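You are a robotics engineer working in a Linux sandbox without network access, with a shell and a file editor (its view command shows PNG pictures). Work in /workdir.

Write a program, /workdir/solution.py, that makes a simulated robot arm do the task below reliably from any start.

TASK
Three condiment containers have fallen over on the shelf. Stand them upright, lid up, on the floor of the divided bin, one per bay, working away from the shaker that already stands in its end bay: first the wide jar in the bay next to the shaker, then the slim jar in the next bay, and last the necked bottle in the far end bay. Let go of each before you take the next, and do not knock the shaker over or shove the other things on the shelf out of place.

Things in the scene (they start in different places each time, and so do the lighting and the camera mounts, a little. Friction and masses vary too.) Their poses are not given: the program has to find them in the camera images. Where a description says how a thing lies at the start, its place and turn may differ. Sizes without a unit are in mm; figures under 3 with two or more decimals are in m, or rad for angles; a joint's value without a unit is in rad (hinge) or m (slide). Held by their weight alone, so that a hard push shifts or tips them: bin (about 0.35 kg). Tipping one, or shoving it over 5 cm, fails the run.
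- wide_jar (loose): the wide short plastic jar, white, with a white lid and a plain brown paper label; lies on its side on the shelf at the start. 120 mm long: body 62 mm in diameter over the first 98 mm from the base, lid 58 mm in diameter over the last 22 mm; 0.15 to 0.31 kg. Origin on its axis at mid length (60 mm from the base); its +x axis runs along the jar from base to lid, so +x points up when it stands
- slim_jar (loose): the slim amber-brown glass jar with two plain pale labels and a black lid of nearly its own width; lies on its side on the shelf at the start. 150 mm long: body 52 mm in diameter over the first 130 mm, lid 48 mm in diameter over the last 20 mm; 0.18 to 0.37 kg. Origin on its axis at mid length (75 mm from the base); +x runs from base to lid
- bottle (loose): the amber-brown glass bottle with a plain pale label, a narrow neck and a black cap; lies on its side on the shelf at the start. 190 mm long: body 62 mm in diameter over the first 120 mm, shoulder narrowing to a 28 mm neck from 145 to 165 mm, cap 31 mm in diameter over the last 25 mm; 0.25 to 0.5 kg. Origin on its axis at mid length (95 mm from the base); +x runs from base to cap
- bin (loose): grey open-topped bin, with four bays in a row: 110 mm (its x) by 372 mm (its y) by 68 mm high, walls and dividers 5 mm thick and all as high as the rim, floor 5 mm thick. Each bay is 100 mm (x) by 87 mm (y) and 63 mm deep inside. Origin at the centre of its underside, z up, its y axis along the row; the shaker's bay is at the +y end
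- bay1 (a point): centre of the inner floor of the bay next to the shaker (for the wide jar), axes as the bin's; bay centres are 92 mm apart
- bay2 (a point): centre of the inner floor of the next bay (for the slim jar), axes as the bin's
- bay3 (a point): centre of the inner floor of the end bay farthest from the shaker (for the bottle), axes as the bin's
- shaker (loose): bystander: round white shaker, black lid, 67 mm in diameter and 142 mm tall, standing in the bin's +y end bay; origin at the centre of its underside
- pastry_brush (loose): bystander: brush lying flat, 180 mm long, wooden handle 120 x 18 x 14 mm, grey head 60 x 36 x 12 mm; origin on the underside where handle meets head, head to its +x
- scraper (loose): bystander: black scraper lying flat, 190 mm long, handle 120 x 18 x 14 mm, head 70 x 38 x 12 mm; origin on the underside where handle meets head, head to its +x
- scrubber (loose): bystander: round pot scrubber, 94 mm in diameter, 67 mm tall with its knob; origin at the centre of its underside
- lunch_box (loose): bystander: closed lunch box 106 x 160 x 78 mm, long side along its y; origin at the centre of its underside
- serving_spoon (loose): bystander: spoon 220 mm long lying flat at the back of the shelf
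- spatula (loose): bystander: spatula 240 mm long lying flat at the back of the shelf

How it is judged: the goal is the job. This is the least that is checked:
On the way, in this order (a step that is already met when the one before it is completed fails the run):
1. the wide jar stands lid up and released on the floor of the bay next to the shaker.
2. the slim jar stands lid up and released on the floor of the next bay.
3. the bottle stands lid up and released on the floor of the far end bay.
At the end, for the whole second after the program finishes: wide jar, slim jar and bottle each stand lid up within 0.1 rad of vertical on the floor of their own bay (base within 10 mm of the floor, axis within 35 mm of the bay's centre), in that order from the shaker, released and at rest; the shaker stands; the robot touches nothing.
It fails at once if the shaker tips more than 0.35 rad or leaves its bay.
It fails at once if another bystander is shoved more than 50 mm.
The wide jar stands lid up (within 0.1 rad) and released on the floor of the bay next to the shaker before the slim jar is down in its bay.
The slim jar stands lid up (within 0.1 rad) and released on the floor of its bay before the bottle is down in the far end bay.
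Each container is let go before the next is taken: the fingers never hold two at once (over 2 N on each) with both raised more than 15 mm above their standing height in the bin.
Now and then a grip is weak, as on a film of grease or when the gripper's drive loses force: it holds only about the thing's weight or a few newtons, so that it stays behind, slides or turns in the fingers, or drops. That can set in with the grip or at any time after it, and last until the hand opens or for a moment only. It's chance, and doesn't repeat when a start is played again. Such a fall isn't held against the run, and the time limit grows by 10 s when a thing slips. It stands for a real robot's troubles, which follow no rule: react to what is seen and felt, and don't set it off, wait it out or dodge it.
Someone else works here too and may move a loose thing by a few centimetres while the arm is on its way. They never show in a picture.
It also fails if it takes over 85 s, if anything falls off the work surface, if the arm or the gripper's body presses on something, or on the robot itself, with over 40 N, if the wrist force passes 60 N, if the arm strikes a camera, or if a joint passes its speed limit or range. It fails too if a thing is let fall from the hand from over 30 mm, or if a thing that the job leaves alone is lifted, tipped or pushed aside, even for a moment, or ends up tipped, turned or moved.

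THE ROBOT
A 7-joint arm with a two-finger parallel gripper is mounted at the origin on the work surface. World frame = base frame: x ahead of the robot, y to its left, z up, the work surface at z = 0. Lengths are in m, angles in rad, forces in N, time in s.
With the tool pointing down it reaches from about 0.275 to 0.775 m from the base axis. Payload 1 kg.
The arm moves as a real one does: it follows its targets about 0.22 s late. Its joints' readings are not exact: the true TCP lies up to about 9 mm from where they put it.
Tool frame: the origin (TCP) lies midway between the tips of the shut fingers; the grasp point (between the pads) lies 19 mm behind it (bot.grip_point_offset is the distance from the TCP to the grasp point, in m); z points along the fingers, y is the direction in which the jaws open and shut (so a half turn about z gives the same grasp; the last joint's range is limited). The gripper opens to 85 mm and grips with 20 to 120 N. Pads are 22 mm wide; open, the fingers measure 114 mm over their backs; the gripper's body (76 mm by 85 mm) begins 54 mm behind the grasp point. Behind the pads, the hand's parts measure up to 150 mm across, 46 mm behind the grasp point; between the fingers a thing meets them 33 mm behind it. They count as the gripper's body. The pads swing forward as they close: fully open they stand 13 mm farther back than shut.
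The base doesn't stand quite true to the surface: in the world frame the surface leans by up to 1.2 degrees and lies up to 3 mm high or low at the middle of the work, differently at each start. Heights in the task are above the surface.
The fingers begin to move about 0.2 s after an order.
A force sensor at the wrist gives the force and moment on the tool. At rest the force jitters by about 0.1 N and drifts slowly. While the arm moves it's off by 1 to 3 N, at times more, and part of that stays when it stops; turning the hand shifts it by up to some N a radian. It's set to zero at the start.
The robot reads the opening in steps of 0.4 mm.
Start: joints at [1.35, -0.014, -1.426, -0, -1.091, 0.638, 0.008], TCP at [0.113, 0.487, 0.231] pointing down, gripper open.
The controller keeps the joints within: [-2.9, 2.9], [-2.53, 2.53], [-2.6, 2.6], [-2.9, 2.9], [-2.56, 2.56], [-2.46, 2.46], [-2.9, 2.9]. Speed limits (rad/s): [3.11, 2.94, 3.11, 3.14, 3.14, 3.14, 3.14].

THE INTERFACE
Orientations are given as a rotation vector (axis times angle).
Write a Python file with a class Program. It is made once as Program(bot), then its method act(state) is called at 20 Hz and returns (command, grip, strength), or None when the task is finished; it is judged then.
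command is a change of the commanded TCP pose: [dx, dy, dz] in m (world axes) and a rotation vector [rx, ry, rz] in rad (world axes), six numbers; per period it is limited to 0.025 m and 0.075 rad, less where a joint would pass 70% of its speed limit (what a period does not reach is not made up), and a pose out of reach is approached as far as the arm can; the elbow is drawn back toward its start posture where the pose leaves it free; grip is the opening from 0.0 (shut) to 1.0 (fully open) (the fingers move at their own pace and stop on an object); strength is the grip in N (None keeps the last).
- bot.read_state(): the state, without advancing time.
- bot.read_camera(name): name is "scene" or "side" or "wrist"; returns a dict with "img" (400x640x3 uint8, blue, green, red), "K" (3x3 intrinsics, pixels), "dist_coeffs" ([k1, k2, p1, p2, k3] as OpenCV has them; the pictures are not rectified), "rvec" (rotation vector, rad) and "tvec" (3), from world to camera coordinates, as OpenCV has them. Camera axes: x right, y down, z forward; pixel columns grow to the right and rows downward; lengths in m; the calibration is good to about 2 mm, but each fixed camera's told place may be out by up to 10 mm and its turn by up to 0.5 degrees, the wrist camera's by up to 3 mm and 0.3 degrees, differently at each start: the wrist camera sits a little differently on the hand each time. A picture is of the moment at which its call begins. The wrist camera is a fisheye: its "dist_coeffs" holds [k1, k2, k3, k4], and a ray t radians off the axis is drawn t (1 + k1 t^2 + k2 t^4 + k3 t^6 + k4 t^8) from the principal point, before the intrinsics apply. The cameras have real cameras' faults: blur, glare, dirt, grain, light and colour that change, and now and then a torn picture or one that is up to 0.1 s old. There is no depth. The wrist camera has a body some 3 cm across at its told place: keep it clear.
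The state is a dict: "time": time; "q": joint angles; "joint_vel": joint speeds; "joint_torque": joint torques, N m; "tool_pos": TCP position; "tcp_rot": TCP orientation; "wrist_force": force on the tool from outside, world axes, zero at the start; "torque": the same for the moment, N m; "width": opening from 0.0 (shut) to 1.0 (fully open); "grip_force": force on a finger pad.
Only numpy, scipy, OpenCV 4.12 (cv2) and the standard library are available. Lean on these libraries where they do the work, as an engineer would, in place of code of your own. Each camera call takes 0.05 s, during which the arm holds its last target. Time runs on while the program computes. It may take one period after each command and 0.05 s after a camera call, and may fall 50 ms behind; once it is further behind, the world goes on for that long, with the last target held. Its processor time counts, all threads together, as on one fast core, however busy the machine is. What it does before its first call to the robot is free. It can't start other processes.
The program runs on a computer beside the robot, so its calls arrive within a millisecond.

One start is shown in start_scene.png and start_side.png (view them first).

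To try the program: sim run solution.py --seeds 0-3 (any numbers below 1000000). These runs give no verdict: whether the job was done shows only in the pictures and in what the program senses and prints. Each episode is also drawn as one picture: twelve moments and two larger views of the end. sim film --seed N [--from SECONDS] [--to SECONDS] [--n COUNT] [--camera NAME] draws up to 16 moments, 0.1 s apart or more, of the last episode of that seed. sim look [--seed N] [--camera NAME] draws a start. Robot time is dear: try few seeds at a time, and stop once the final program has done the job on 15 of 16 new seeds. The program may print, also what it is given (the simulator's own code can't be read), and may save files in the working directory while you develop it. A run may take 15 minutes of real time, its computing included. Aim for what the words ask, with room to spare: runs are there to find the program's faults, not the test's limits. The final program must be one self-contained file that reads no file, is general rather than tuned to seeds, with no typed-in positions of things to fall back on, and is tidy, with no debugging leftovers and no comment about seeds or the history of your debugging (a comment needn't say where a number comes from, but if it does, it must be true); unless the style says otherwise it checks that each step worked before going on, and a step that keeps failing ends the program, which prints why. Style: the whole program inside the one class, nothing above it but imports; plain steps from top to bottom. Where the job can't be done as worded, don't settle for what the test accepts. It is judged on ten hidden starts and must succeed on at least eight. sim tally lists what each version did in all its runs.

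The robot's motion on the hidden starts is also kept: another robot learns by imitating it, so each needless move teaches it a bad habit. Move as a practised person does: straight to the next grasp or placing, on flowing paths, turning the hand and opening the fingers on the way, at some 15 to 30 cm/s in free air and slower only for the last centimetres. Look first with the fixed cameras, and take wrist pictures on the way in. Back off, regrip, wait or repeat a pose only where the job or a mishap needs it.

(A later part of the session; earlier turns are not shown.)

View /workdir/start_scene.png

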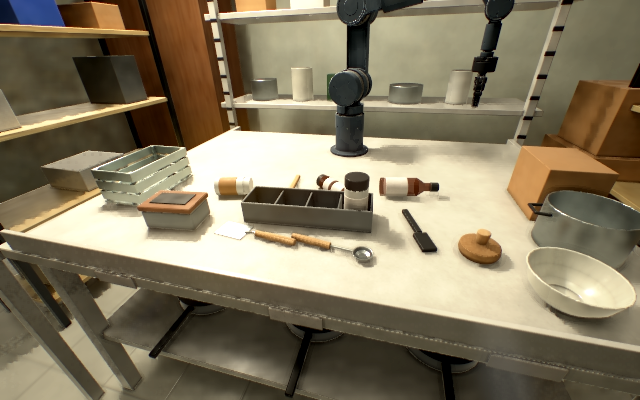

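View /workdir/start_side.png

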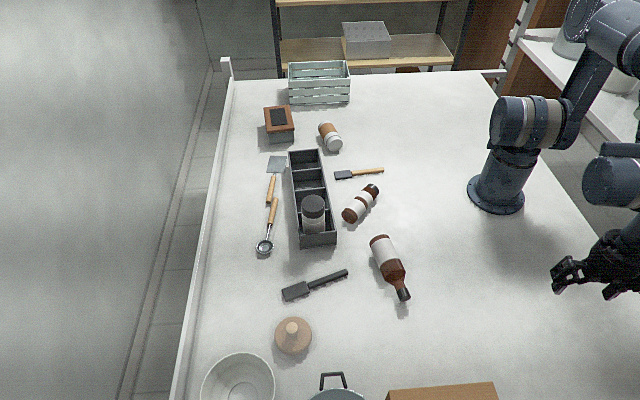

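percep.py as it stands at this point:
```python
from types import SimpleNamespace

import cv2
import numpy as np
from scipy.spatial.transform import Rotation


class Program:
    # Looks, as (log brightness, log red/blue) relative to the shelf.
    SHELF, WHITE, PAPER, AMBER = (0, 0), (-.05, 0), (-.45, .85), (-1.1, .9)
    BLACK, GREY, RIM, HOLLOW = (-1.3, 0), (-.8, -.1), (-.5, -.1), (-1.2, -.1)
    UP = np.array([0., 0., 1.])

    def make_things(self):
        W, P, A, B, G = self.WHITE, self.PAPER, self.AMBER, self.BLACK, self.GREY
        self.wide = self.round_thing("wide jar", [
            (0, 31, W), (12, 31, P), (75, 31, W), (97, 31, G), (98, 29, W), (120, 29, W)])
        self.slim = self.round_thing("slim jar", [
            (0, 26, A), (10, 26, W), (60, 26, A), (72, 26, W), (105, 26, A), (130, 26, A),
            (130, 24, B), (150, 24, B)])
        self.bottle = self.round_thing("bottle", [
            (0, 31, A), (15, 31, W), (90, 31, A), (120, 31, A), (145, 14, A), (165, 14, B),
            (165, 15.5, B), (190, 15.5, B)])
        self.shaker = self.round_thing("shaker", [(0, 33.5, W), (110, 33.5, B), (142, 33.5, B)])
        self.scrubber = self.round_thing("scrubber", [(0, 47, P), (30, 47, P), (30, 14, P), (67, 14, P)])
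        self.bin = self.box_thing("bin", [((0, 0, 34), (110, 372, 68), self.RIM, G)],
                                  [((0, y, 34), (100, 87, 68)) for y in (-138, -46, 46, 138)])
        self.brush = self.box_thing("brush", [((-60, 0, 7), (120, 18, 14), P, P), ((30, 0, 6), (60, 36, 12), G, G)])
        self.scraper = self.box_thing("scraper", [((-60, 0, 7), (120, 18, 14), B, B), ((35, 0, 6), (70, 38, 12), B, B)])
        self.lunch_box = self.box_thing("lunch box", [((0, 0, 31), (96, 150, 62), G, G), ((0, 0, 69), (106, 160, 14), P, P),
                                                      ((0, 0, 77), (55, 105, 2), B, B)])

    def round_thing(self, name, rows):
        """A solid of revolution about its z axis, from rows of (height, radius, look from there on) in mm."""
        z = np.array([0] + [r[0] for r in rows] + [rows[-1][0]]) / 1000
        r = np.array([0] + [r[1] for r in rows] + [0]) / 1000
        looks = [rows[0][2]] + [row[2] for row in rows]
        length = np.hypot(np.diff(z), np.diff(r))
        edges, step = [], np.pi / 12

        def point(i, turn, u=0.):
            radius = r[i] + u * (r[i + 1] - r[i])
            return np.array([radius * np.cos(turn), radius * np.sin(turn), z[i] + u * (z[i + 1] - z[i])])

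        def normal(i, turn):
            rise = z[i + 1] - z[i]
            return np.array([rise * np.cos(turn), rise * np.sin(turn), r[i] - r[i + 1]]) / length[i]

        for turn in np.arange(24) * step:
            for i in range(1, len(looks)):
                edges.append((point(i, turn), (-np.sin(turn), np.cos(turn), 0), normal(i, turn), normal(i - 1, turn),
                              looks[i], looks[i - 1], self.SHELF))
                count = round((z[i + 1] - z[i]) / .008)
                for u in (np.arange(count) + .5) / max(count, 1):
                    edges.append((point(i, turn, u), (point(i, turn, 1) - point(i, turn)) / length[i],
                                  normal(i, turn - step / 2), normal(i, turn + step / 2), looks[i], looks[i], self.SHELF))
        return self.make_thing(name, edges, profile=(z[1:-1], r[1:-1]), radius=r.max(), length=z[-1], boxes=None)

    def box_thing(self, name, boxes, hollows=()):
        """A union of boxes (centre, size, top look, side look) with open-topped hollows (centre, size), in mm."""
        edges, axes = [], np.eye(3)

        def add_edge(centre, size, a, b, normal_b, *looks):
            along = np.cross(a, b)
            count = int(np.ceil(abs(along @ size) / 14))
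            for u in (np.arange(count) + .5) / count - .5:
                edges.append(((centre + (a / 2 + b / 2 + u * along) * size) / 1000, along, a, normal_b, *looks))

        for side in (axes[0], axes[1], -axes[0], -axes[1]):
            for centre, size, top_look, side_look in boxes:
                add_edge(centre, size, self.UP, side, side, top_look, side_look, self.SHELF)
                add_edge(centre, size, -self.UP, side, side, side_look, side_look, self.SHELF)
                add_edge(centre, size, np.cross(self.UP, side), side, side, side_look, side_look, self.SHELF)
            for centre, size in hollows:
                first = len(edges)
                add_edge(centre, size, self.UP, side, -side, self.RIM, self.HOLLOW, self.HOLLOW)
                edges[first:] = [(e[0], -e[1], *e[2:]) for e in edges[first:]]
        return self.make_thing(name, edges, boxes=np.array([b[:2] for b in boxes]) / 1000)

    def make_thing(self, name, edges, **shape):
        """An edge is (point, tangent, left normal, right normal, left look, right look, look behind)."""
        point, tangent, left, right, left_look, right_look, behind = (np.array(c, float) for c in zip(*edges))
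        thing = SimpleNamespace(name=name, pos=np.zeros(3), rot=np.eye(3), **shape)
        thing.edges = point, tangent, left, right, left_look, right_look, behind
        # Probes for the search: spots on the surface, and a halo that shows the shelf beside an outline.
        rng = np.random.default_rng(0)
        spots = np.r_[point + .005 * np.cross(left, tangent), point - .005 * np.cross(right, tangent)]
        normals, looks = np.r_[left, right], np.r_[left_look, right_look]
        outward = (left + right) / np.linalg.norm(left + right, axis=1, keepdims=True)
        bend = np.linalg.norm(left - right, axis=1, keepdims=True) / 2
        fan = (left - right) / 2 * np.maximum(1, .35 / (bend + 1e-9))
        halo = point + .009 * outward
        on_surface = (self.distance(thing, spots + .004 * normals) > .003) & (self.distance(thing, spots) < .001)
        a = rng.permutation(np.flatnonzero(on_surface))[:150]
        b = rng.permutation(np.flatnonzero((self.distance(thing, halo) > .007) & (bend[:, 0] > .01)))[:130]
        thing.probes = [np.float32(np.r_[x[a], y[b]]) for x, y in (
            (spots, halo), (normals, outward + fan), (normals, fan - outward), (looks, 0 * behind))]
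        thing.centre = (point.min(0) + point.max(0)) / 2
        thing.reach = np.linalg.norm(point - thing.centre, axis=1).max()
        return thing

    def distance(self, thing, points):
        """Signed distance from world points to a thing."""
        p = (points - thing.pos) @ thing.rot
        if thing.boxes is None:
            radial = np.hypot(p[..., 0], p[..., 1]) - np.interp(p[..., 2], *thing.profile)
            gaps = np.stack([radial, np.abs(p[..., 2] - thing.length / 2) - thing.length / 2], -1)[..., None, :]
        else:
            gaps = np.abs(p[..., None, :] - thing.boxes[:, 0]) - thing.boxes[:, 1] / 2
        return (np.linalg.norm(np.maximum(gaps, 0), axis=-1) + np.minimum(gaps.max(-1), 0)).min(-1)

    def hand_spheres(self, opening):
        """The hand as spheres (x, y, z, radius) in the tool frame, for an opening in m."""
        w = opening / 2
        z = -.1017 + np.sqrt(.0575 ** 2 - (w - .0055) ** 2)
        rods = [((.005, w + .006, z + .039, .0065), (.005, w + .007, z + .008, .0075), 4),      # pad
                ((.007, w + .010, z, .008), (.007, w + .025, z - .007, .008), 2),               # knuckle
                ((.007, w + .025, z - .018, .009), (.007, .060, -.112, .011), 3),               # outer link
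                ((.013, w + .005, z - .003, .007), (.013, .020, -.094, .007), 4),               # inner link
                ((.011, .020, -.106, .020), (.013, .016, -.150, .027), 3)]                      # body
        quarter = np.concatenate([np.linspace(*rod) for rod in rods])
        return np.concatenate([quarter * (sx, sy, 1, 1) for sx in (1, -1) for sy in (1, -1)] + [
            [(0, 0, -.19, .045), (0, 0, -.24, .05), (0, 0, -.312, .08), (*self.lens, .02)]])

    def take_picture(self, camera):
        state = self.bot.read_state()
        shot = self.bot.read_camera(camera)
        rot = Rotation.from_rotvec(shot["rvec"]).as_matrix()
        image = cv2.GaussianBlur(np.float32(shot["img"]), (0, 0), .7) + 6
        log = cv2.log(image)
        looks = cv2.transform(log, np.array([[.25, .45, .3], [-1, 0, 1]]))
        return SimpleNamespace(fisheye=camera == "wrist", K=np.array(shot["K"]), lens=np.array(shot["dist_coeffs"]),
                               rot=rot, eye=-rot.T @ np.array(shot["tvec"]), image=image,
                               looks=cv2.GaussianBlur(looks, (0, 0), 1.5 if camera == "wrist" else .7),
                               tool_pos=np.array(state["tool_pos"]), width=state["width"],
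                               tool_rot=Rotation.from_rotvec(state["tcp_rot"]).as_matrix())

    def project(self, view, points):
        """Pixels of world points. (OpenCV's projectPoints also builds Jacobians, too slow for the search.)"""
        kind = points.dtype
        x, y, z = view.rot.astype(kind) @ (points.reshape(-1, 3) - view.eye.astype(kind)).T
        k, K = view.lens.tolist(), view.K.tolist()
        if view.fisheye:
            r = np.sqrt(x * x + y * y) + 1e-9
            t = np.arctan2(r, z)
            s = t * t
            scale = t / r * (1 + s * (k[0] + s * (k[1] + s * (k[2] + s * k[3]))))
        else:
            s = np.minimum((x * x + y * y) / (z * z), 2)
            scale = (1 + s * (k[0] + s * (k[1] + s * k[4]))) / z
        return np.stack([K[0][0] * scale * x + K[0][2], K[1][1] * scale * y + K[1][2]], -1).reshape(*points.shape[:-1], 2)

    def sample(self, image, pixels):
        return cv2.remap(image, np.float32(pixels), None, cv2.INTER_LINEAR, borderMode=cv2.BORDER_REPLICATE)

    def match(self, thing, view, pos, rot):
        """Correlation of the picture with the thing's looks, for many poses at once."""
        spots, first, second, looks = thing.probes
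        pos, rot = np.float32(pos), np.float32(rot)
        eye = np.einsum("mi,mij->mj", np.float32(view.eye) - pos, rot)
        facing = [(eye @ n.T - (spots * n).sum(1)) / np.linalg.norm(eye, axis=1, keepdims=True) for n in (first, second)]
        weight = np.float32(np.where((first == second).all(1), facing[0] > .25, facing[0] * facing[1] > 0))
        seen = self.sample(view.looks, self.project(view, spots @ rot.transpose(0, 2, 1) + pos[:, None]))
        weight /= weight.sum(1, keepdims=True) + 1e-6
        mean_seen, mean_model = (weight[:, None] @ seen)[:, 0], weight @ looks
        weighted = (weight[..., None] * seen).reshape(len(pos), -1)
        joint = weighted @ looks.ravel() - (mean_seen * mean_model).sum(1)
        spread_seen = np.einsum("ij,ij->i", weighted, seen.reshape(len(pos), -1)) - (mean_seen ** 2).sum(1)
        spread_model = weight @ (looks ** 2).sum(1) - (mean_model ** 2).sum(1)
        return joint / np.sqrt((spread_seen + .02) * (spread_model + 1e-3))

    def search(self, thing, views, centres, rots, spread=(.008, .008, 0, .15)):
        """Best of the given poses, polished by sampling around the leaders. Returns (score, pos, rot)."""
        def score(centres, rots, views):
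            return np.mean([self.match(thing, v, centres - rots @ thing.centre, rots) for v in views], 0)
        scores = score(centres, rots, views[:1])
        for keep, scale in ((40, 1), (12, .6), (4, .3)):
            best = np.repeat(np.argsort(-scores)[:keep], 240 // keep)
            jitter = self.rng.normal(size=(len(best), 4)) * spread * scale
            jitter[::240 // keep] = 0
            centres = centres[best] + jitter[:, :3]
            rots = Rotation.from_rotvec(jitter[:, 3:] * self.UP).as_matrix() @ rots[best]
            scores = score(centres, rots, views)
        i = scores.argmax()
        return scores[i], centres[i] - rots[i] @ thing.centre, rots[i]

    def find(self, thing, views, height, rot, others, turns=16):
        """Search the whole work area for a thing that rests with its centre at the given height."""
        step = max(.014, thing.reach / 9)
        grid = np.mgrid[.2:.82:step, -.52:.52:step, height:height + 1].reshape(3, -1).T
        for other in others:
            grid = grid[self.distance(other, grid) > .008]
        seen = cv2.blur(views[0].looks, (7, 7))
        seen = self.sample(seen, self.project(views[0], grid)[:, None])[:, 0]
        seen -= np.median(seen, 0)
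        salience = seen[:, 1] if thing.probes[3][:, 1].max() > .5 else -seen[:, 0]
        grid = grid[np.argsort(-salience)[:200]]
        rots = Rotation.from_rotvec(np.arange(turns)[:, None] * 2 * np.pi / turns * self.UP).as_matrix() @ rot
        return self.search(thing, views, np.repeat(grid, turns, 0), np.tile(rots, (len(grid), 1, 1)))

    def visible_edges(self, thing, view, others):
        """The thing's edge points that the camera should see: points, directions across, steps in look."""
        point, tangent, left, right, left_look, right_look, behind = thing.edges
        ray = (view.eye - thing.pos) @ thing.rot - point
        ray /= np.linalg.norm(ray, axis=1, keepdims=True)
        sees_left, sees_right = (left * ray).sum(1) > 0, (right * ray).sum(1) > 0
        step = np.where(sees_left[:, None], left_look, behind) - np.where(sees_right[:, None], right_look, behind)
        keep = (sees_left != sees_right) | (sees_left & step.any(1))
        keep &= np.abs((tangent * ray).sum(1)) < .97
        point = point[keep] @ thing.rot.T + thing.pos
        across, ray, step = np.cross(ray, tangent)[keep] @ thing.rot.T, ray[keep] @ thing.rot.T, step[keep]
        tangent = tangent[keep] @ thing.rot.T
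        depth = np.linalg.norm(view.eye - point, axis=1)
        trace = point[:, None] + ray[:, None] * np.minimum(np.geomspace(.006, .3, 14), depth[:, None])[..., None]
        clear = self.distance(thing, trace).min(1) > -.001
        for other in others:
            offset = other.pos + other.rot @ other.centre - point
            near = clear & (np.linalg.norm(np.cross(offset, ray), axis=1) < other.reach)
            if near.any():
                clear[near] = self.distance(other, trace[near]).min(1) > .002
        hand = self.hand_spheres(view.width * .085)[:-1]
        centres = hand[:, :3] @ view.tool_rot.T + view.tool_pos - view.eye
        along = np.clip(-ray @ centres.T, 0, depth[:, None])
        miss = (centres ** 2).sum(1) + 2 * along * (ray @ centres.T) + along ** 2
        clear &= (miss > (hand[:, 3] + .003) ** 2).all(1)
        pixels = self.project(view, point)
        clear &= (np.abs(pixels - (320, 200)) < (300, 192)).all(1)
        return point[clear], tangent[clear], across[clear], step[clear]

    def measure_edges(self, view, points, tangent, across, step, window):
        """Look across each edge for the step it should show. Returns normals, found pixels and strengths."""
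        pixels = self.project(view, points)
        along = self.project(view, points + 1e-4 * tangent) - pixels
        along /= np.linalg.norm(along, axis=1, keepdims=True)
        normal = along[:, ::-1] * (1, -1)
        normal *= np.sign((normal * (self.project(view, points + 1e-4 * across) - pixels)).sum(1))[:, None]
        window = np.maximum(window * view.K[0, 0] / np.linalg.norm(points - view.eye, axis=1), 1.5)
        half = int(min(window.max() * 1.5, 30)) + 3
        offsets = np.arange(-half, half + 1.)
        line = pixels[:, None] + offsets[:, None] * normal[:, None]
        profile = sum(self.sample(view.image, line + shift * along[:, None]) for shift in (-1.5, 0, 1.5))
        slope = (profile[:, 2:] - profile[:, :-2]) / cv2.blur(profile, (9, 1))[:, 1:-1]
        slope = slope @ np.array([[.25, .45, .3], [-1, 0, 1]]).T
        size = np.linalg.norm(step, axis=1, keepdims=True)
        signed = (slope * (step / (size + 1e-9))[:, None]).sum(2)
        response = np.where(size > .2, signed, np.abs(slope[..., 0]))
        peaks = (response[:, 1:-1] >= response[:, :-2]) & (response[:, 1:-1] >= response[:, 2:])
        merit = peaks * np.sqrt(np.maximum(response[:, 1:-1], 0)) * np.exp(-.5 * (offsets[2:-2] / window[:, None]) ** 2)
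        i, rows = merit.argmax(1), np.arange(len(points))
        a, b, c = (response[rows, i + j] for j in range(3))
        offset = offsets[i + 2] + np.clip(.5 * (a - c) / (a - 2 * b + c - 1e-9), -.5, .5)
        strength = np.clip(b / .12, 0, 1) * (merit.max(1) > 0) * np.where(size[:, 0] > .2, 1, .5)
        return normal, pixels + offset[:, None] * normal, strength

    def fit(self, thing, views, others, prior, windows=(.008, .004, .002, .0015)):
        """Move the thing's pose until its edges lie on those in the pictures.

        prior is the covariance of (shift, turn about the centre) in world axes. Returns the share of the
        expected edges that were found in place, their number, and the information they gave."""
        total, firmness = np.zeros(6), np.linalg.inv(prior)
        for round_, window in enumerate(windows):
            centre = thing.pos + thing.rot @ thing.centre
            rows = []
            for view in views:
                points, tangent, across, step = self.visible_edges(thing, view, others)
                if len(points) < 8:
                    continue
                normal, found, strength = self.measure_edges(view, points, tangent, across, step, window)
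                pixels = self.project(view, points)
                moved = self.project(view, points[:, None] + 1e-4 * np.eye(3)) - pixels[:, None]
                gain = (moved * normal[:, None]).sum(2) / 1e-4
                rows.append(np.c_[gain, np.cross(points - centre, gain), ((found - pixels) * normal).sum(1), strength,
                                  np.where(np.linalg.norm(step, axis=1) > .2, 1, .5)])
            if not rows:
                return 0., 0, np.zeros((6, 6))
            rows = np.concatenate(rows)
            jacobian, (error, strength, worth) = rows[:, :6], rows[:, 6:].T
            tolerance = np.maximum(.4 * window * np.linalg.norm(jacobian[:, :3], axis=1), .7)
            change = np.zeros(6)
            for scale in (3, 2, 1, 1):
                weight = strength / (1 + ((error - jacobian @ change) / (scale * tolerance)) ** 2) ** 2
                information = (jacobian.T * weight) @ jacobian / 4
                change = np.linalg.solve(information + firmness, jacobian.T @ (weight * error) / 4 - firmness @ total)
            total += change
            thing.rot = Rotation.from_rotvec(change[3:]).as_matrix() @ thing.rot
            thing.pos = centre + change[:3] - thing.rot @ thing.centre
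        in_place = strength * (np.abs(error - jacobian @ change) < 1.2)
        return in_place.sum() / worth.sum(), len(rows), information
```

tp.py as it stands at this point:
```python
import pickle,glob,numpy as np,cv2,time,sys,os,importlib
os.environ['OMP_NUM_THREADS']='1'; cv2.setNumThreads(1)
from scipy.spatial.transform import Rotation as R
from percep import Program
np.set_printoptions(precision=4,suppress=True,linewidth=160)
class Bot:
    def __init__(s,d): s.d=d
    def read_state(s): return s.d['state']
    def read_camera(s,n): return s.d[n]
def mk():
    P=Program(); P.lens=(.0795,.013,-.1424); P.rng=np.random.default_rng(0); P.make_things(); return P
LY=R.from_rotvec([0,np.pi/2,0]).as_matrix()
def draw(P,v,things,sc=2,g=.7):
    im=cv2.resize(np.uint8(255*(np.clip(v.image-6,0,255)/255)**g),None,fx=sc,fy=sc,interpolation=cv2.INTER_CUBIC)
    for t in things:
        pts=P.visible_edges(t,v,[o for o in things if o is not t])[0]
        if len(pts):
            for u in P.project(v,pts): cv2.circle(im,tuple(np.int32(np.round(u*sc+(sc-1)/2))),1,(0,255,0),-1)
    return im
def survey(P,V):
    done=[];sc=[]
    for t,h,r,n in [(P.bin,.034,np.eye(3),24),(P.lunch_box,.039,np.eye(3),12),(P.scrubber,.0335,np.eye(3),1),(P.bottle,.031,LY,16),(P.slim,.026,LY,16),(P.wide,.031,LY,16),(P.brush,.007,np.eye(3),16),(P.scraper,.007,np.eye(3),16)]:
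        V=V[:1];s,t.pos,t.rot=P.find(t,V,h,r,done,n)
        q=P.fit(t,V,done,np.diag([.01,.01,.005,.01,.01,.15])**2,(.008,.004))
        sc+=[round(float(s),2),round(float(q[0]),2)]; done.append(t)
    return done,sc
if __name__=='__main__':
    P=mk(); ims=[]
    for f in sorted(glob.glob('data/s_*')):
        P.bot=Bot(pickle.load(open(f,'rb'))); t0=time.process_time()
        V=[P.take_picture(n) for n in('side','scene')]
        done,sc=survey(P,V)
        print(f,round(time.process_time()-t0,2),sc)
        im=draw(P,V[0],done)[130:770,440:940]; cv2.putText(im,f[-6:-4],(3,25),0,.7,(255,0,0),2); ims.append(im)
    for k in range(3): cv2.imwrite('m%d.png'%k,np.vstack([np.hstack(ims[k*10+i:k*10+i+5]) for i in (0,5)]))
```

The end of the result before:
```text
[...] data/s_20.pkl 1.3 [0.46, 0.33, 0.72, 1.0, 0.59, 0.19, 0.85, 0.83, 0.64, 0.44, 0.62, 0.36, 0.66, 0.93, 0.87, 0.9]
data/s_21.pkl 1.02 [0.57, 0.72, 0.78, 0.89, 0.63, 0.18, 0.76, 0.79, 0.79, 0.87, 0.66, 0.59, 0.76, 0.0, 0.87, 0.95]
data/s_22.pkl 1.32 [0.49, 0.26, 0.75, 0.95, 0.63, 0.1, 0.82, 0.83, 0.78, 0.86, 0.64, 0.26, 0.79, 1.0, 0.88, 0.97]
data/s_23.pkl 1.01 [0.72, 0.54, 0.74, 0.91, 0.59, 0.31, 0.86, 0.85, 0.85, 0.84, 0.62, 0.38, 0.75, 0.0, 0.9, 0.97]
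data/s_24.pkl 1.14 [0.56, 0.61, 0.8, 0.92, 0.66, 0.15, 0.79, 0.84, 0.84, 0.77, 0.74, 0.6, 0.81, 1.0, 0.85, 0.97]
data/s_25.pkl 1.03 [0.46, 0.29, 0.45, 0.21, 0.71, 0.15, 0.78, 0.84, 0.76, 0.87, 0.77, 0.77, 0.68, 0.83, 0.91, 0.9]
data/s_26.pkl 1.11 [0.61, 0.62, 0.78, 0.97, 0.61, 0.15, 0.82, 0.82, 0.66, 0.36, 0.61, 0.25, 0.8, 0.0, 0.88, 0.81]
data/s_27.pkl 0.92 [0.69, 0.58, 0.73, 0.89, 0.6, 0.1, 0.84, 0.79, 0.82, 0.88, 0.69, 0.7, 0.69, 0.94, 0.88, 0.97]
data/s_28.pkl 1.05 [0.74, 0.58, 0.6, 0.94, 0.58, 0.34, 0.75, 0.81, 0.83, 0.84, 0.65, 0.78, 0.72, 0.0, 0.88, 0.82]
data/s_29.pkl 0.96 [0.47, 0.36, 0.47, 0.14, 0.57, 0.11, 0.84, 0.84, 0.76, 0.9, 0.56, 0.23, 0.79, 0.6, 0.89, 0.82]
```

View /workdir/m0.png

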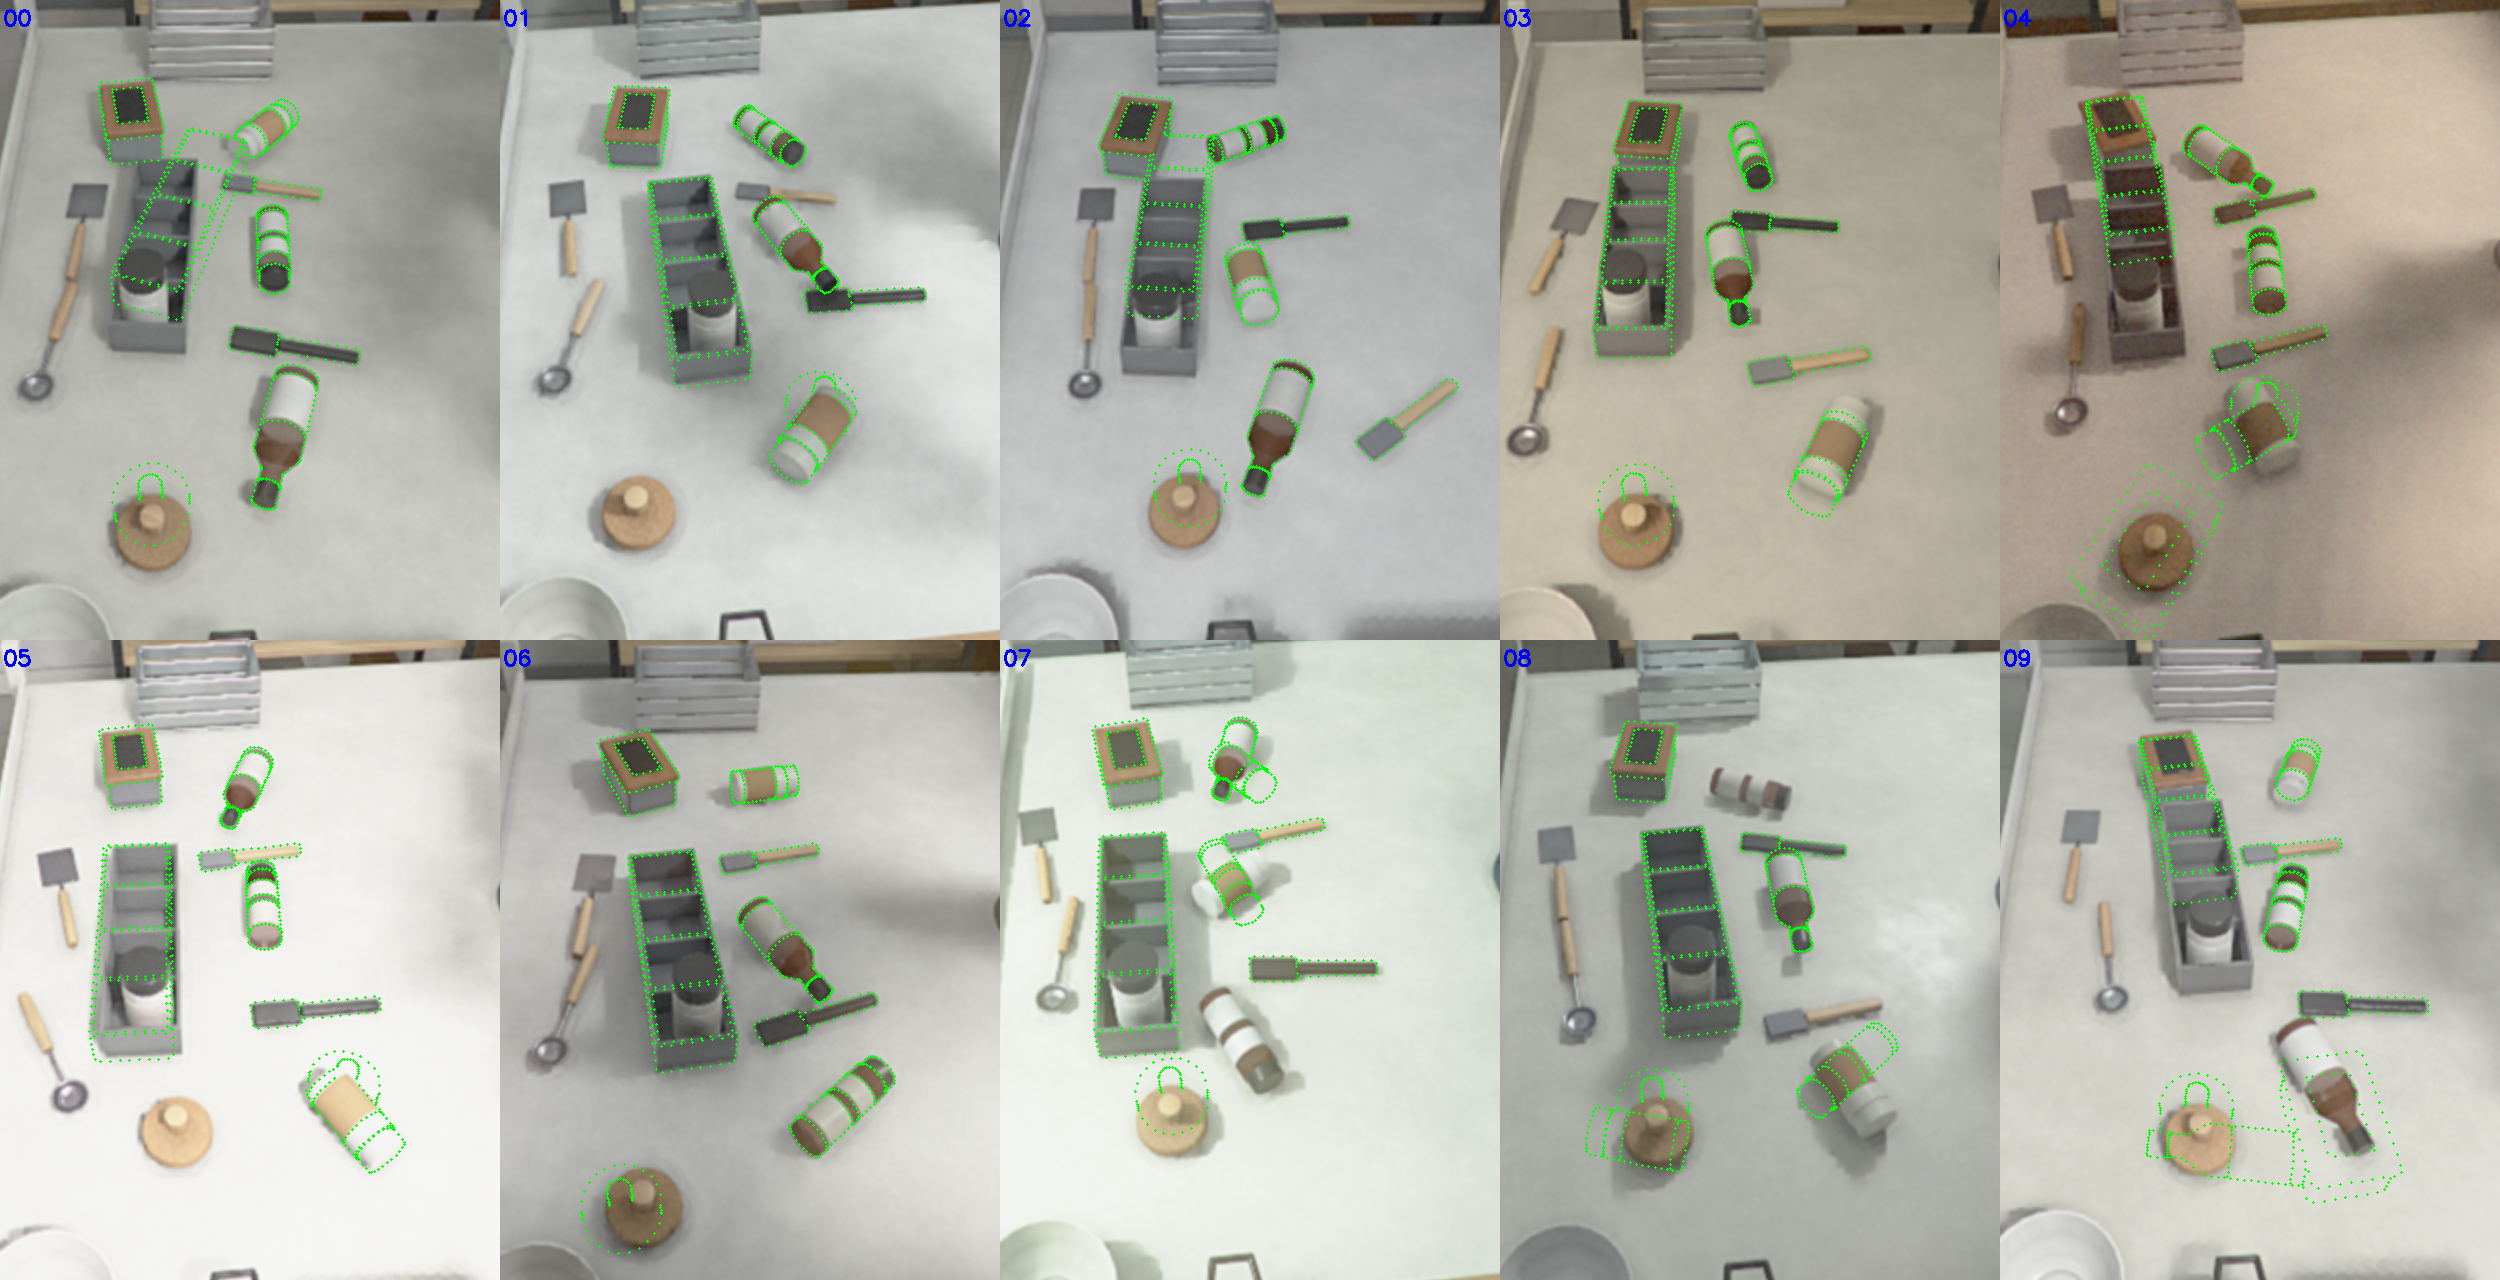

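```bash
cd /workdir; python3 - <<'E'
s=open('percep.py').read()
a=s.index("        # Probes for the search"); b=s.index("    def distance(")
s=s[:a]+'''        low, high = point.min(0), point.max(0)
        thing.centre, thing.reach = (low + high) / 2, np.linalg.norm(point - (low + high) / 2, axis=1).max()

        # One template per direction of view, by ray casting: spots on the thing and in a halo around it.
        toward = self.directions[:, None]
        spots = self.rng.uniform(low - .012, high + .012, (len(toward), 300, 3)) + 2 * thing.reach * toward
        nearest, gap = spots.copy(), np.ones(spots.shape[:2])
        for _ in range(24):
            ahead = self.distance(thing, spots)
            closer = (ahead < gap) & (gap > .001)
            nearest[closer], gap[closer] = spots[closer], ahead[closer]
            spots -= toward * np.maximum(.9 * ahead, .003)[..., None]
        usable = np.argsort((gap > .001) & (np.abs(gap - .009) > .007), axis=1, kind="stable")[:, :self.PROBES, None]
        nearest, gap = np.take_along_axis(nearest, usable, 1), np.take_along_axis(gap[..., None], usable, 1)
        looks = np.where(gap > .001, self.SHELF, look_at(nearest))
        looks -= looks.mean(1, keepdims=True)
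        thing.spots = np.float32(nearest - thing.centre)
        thing.looks = np.float32(looks / np.sqrt((looks ** 2).sum((1, 2), keepdims=True) + 1e-6))
        return thing

'''+s[b:]
s=s.replace("def make_thing(self, name, edges, **shape)","def make_thing(self, name, edges, look_at, **shape)")
s=s.replace("""        return self.make_thing(name, edges, profile=(z[1:-1], r[1:-1]), radius=r.max(), length=z[-1], boxes=None)""",
"""        return self.make_thing(name, edges, lambda p: np.array(looks)[np.searchsorted(z[1:-1], p[..., 2])],
                               profile=(z[1:-1], r[1:-1]), radius=r.max(), length=z[-1], boxes=None)""")
s=s.replace("""        return self.make_thing(name, edges, boxes=np.array([b[:2] for b in boxes]) / 1000)""",
"""        solids = np.array([box[:2] for box in boxes]) / 1000

        def look_at(p):
            nearest = (np.abs(p[..., None, :] - solids[:, 0]) - solids[:, 1] / 2).max(-1).argmin(-1)
            return np.array([box[3] for box in boxes])[nearest]

        return self.make_thing(name, edges, look_at, boxes=solids)""")
s=s.replace("""    def make_things(self):
""","""    PROBES = 128

    def make_things(self):
        k = np.arange(400) + .5
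        z, turn = 1 - k / 200, k * np.pi * (3 - np.sqrt(5))
        self.directions = np.c_[np.sqrt(1 - z * z) * np.cos(turn), np.sqrt(1 - z * z) * np.sin(turn), z]
""")
a=s.index("    def match("); b=s.index("    def visible_edges(")
s=s[:a]+'''    def match(self, thing, view, centres, rots, probes):
        """Correlation of the picture with the thing's looks, for many poses at once."""
        centres, rots = np.float32(centres), np.float32(rots)
        eye = np.einsum("mi,mij->mj", np.float32(view.eye) - centres, rots)
        template = (eye @ np.float32(self.directions.T)).argmax(1)
        points = thing.spots[template, :probes] @ rots.transpose(0, 2, 1).copy() + centres[:, None]
        seen = self.sample(view.looks, self.project(view, points))
        seen -= np.full((1, probes), 1 / probes, np.float32) @ seen
        seen, model = seen.reshape(len(seen), -1), thing.looks[template, :probes].reshape(len(seen), -1)
        joint, power, own = (np.einsum("ij,ij->i", a, b) for a, b in ((seen, model), (seen, seen), (model, model)))
        return joint / np.sqrt((power + .02 * probes) * (own + 1e-6))

    def search(self, thing, views, centres, rots, count):
        """The few best distinct poses near the given ones, as (score, centre, rot)."""
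        scores, leaders = self.match(thing, views[0], centres, rots, 48), []
        for _ in range(2 * count):
            i = scores.argmax()
            leaders.append(i)
            same_turn = np.einsum("mij,ij->m", rots, rots[i]) > 2.6
            scores[same_turn & (np.linalg.norm(centres - centres[i], axis=1) < .025)] = -1
        centres, rots, tries = centres[leaders], rots[leaders], 24
        for scale in (1, .6, .35):
            jitter = self.rng.normal(size=(len(centres) * tries, 3)) * (.007, .007, .012 / thing.reach) * scale
            jitter[::tries] = 0
            centres = np.repeat(centres, tries, 0) + jitter * (1, 1, 0)
            rots = Rotation.from_rotvec(jitter * self.UP).as_matrix() @ np.repeat(rots, tries, 0)
            scores = np.mean([self.match(thing, view, centres, rots, self.PROBES) for view in views], 0)
            best = scores.reshape(-1, tries).argmax(1) + np.arange(0, len(scores), tries)
            scores, centres, rots = scores[best], centres[best], rots[best]
        return [(scores[i], centres[i], rots[i]) for i in np.argsort(-scores)[:count] if scores[i] > scores.max() - .15]

    def find(self, thing, views, height, rot, others, turns=16):
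        """Search the whole work area for a thing that rests with its centre at the given height."""
        step = max(.013, thing.reach / 9)
        grid = np.mgrid[.2:.82:step, -.52:.52:step, height:height + 1][..., 0].transpose(1, 2, 0)
        seen = self.sample(cv2.blur(views[0].looks, (3, 3)), self.project(views[0], grid))
        seen -= np.median(seen, (0, 1))
        salient = seen[..., 1] > .22 if thing.looks[..., 1].std() > .02 else seen[..., 0] < -.35
        grid = grid[cv2.dilate(np.uint8(salient), np.ones((3, 3))) > 0]
        rots = Rotation.from_rotvec(np.arange(turns)[:, None] * 2 * np.pi / turns * self.UP).as_matrix() @ rot
        results = []
        for score, centre, thing.rot in self.search(thing, views, np.repeat(grid, turns, 0), np.tile(rots, (len(grid), 1, 1)), 4):
            thing.pos = centre - thing.rot @ thing.centre
            share = self.fit(thing, views, others, np.diag([.01, .01, .004, .01, .01, .15]) ** 2, (.006, .003))[0]
            results.append((score + share, thing.pos, thing.rot, score, share))
        results.sort(key=lambda r: -r[0])
        self.dbg = results
        score, thing.pos, thing.rot = results[0][:3]
        return score

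    def erase(self, thing, views):
        """Paint a found thing over with shelf, so that it can't be taken for another."""
        for view in views:
            hull = cv2.convexHull(np.int32(np.round(self.project(view, thing.edges[0] @ thing.rot.T + thing.pos))))
            around = self.sample(view.looks, hull.mean(0) + 1.4 * (hull - hull.mean(0)))[:, 0]
            shelf = np.percentile(around[:, 0], 65), np.median(around[:, 1])
            cv2.fillConvexPoly(view.looks, hull, np.float64(shelf))
            cv2.polylines(view.looks, [hull], True, np.float64(shelf), 2)

'''+s[b:]
open('percep.py','w').write(s)
s=open('tp.py').read()
a=s.index("def survey"); b=s.index("if __name__")
s=s[:a]+'''def survey(P,V):
    done=[];sc=[]
    for t,h,r,n in [(P.lunch_box,.039,np.eye(3),16),(P.bin,.034,np.eye(3),32),(P.scrubber,.0335,np.eye(3),1),(P.bottle,.031,LY,20),(P.slim,.026,LY,20),(P.wide,.031,LY,16),(P.brush,.007,np.eye(3),24),(P.scraper,.007,np.eye(3),24)]:
        V=V[:1];s=P.find(t,V,h,r,done,n); P.erase(t,V)
        sc+=['%.2f+%.2f'%P.dbg[0][3:]]; done.append(t)
    return done,' '.join(sc)
'''+s[b:]
s=s.replace("P.make_things(); return P","t0=time.time();P.make_things(); print('init',time.time()-t0); return P")
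open('tp.py','w').write(s)
E
export OMP_NUM_THREADS=1 OPENBLAS_NUM_THREADS=1; python3 tp.py
```

View /workdir/m0.png

```text
init 10.771331787109375
data/s_00.pkl 0.59 0.84+0.81 0.47+0.53 0.73+0.42 0.76+0.80 0.60+0.20 0.47+0.20 0.52+1.00 0.84+0.90
data/s_01.pkl 0.68 0.84+0.96 0.51+0.46 0.73+0.39 0.65+0.44 0.77+0.89 0.76+0.78 0.52+0.93 0.75+0.95
data/s_02.pkl 0.57 0.82+0.87 0.56+0.59 0.81+0.42 0.84+0.85 0.82+0.85 0.73+0.61 0.77+0.95 0.82+0.82
data/s_03.pkl 0.59 0.80+0.80 0.32+0.21 0.65+0.43 0.79+0.82 0.51+0.31 0.47+0.19 0.70+1.00 0.75+0.92
data/s_04.pkl 0.75 0.76+0.80 0.56+0.52 0.74+0.44 0.71+0.39 0.79+0.86 0.74+0.75 0.71+0.95 0.71+0.95
data/s_05.pkl 0.56 0.83+0.87 0.52+0.45 0.75+0.44 0.81+0.83 0.51+0.26 0.76+0.48 0.51+0.51 0.81+0.97
data/s_06.pkl 0.67 0.79+0.92 0.62+0.59 0.73+0.41 0.82+0.81 0.76+0.80 0.76+0.61 0.75+0.95 0.77+0.95
data/s_07.pkl 0.56 0.80+0.97 0.57+0.56 0.69+0.40 0.71+0.45 0.75+0.90 0.71+0.52 0.71+1.00 0.83+0.95
data/s_08.pkl 0.58 0.81+0.97 0.62+0.66 0.65+0.41 0.70+0.77 0.65+0.30 0.63+0.58 0.60+0.87 0.73+0.92
data/s_09.pkl 0.51 0.84+0.69 0.39+0.55 0.68+0.50 0.82+0.76 0.57+0.15 0.49+0.41 0.73+1.00 0.80+0.89
data/s_10.pkl 0.62 0.84+1.00 0.51+0.50 0.64+0.41 0.81+0.85 0.77+0.82 0.68+0.71 0.64+1.00 0.82+0.95
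data/s_11.pkl 0.61 0.83+0.98 0.68+0.71 0.66+0.46 0.84+0.79 0.66+0.56 0.59+0.59 0.68+0.90 0.71+0.89
data/s_12.pkl 0.59 0.48+0.72 0.59+0.73 0.61+0.48 0.80+0.78 0.66+0.85 0.67+0.64 0.64+0.93 0.70+0.97
data/s_13.pkl 0.48 0.82+0.99 0.61+0.59 0.79+0.40 0.79+0.77 0.75+0.93 0.75+0.78 0.75+1.00 0.64+0.92
data/s_14.pkl 0.51 0.78+0.95 0.56+0.57 0.67+0.39 0.82+0.82 0.62+0.28 0.67+0.58 0.53+0.98 0.77+0.80
data/s_15.pkl 0.58 0.77+0.85 0.48+0.55 0.70+0.47 0.75+0.76 0.58+0.21 0.76+0.69 0.70+1.00 0.86+0.95
data/s_16.pkl 0.5 0.72+0.98 0.59+0.53 0.70+0.38 0.83+0.81 0.80+0.85 0.66+0.82 0.62+0.87 0.75+0.95
data/s_17.pkl 0.51 0.79+0.91 0.47+0.61 0.74+0.38 0.80+0.81 0.84+0.75 0.72+0.34 0.77+0.99 0.82+0.95
data/s_18.pkl 0.56 0.78+0.88 0.58+0.44 0.73+0.42 0.81+0.80 0.80+0.87 0.64+0.74 0.67+0.92 0.81+0.93
data/s_19.pkl 0.57 0.68+1.00 0.62+0.46 0.71+0.39 0.73+0.51 0.62+0.22 0.51+0.23 0.61+0.93 0.69+0.97
data/s_20.pkl 0.65 0.85+0.96 0.65+0.63 0.69+0.46 0.83+0.84 0.63+0.27 0.54+0.24 0.63+0.95 0.81+0.88
data/s_21.pkl 0.58 0.82+0.90 0.50+0.69 0.67+0.37 0.72+0.79 0.76+0.87 0.61+0.78 0.55+0.58 0.81+0.95
data/s_22.pkl 0.46 0.85+0.90 0.51+0.59 0.69+0.41 0.86+0.83 0.56+0.26 0.44+0.20 0.75+1.00 0.77+0.92
data/s_23.pkl 0.49 0.83+0.91 0.54+0.52 0.63+0.41 0.83+0.86 0.78+0.84 0.64+0.66 0.68+0.96 0.86+0.97
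data/s_24.pkl 0.44 0.85+0.93 0.49+0.55 0.76+0.39 0.77+0.84 0.82+0.77 0.76+0.53 0.75+1.00 0.84+0.97
data/s_25.pkl 0.58 0.76+0.90 0.53+0.59 0.61+0.42 0.79+0.84 0.68+0.87 0.80+0.33 0.50+0.78 0.87+0.90
data/s_26.pkl 0.51 0.85+0.97 0.55+0.65 0.70+0.39 0.81+0.82 0.79+0.82 0.68+0.60 0.69+0.97 0.84+0.81
data/s_27.pkl 0.52 0.83+0.92 0.58+0.52 0.65+0.37 0.78+0.79 0.76+0.89 0.54+0.68 0.62+0.94 0.79+0.97
data/s_28.pkl 0.54 0.73+0.94 0.52+0.44 0.63+0.42 0.79+0.81 0.83+0.86 0.58+0.40 0.63+0.98 0.75+0.64
data/s_29.pkl 0.41 0.84+0.94 0.38+0.58 0.64+0.38 0.84+0.84 0.72+0.82 0.70+0.59 0.66+0.92 0.83+0.82
```

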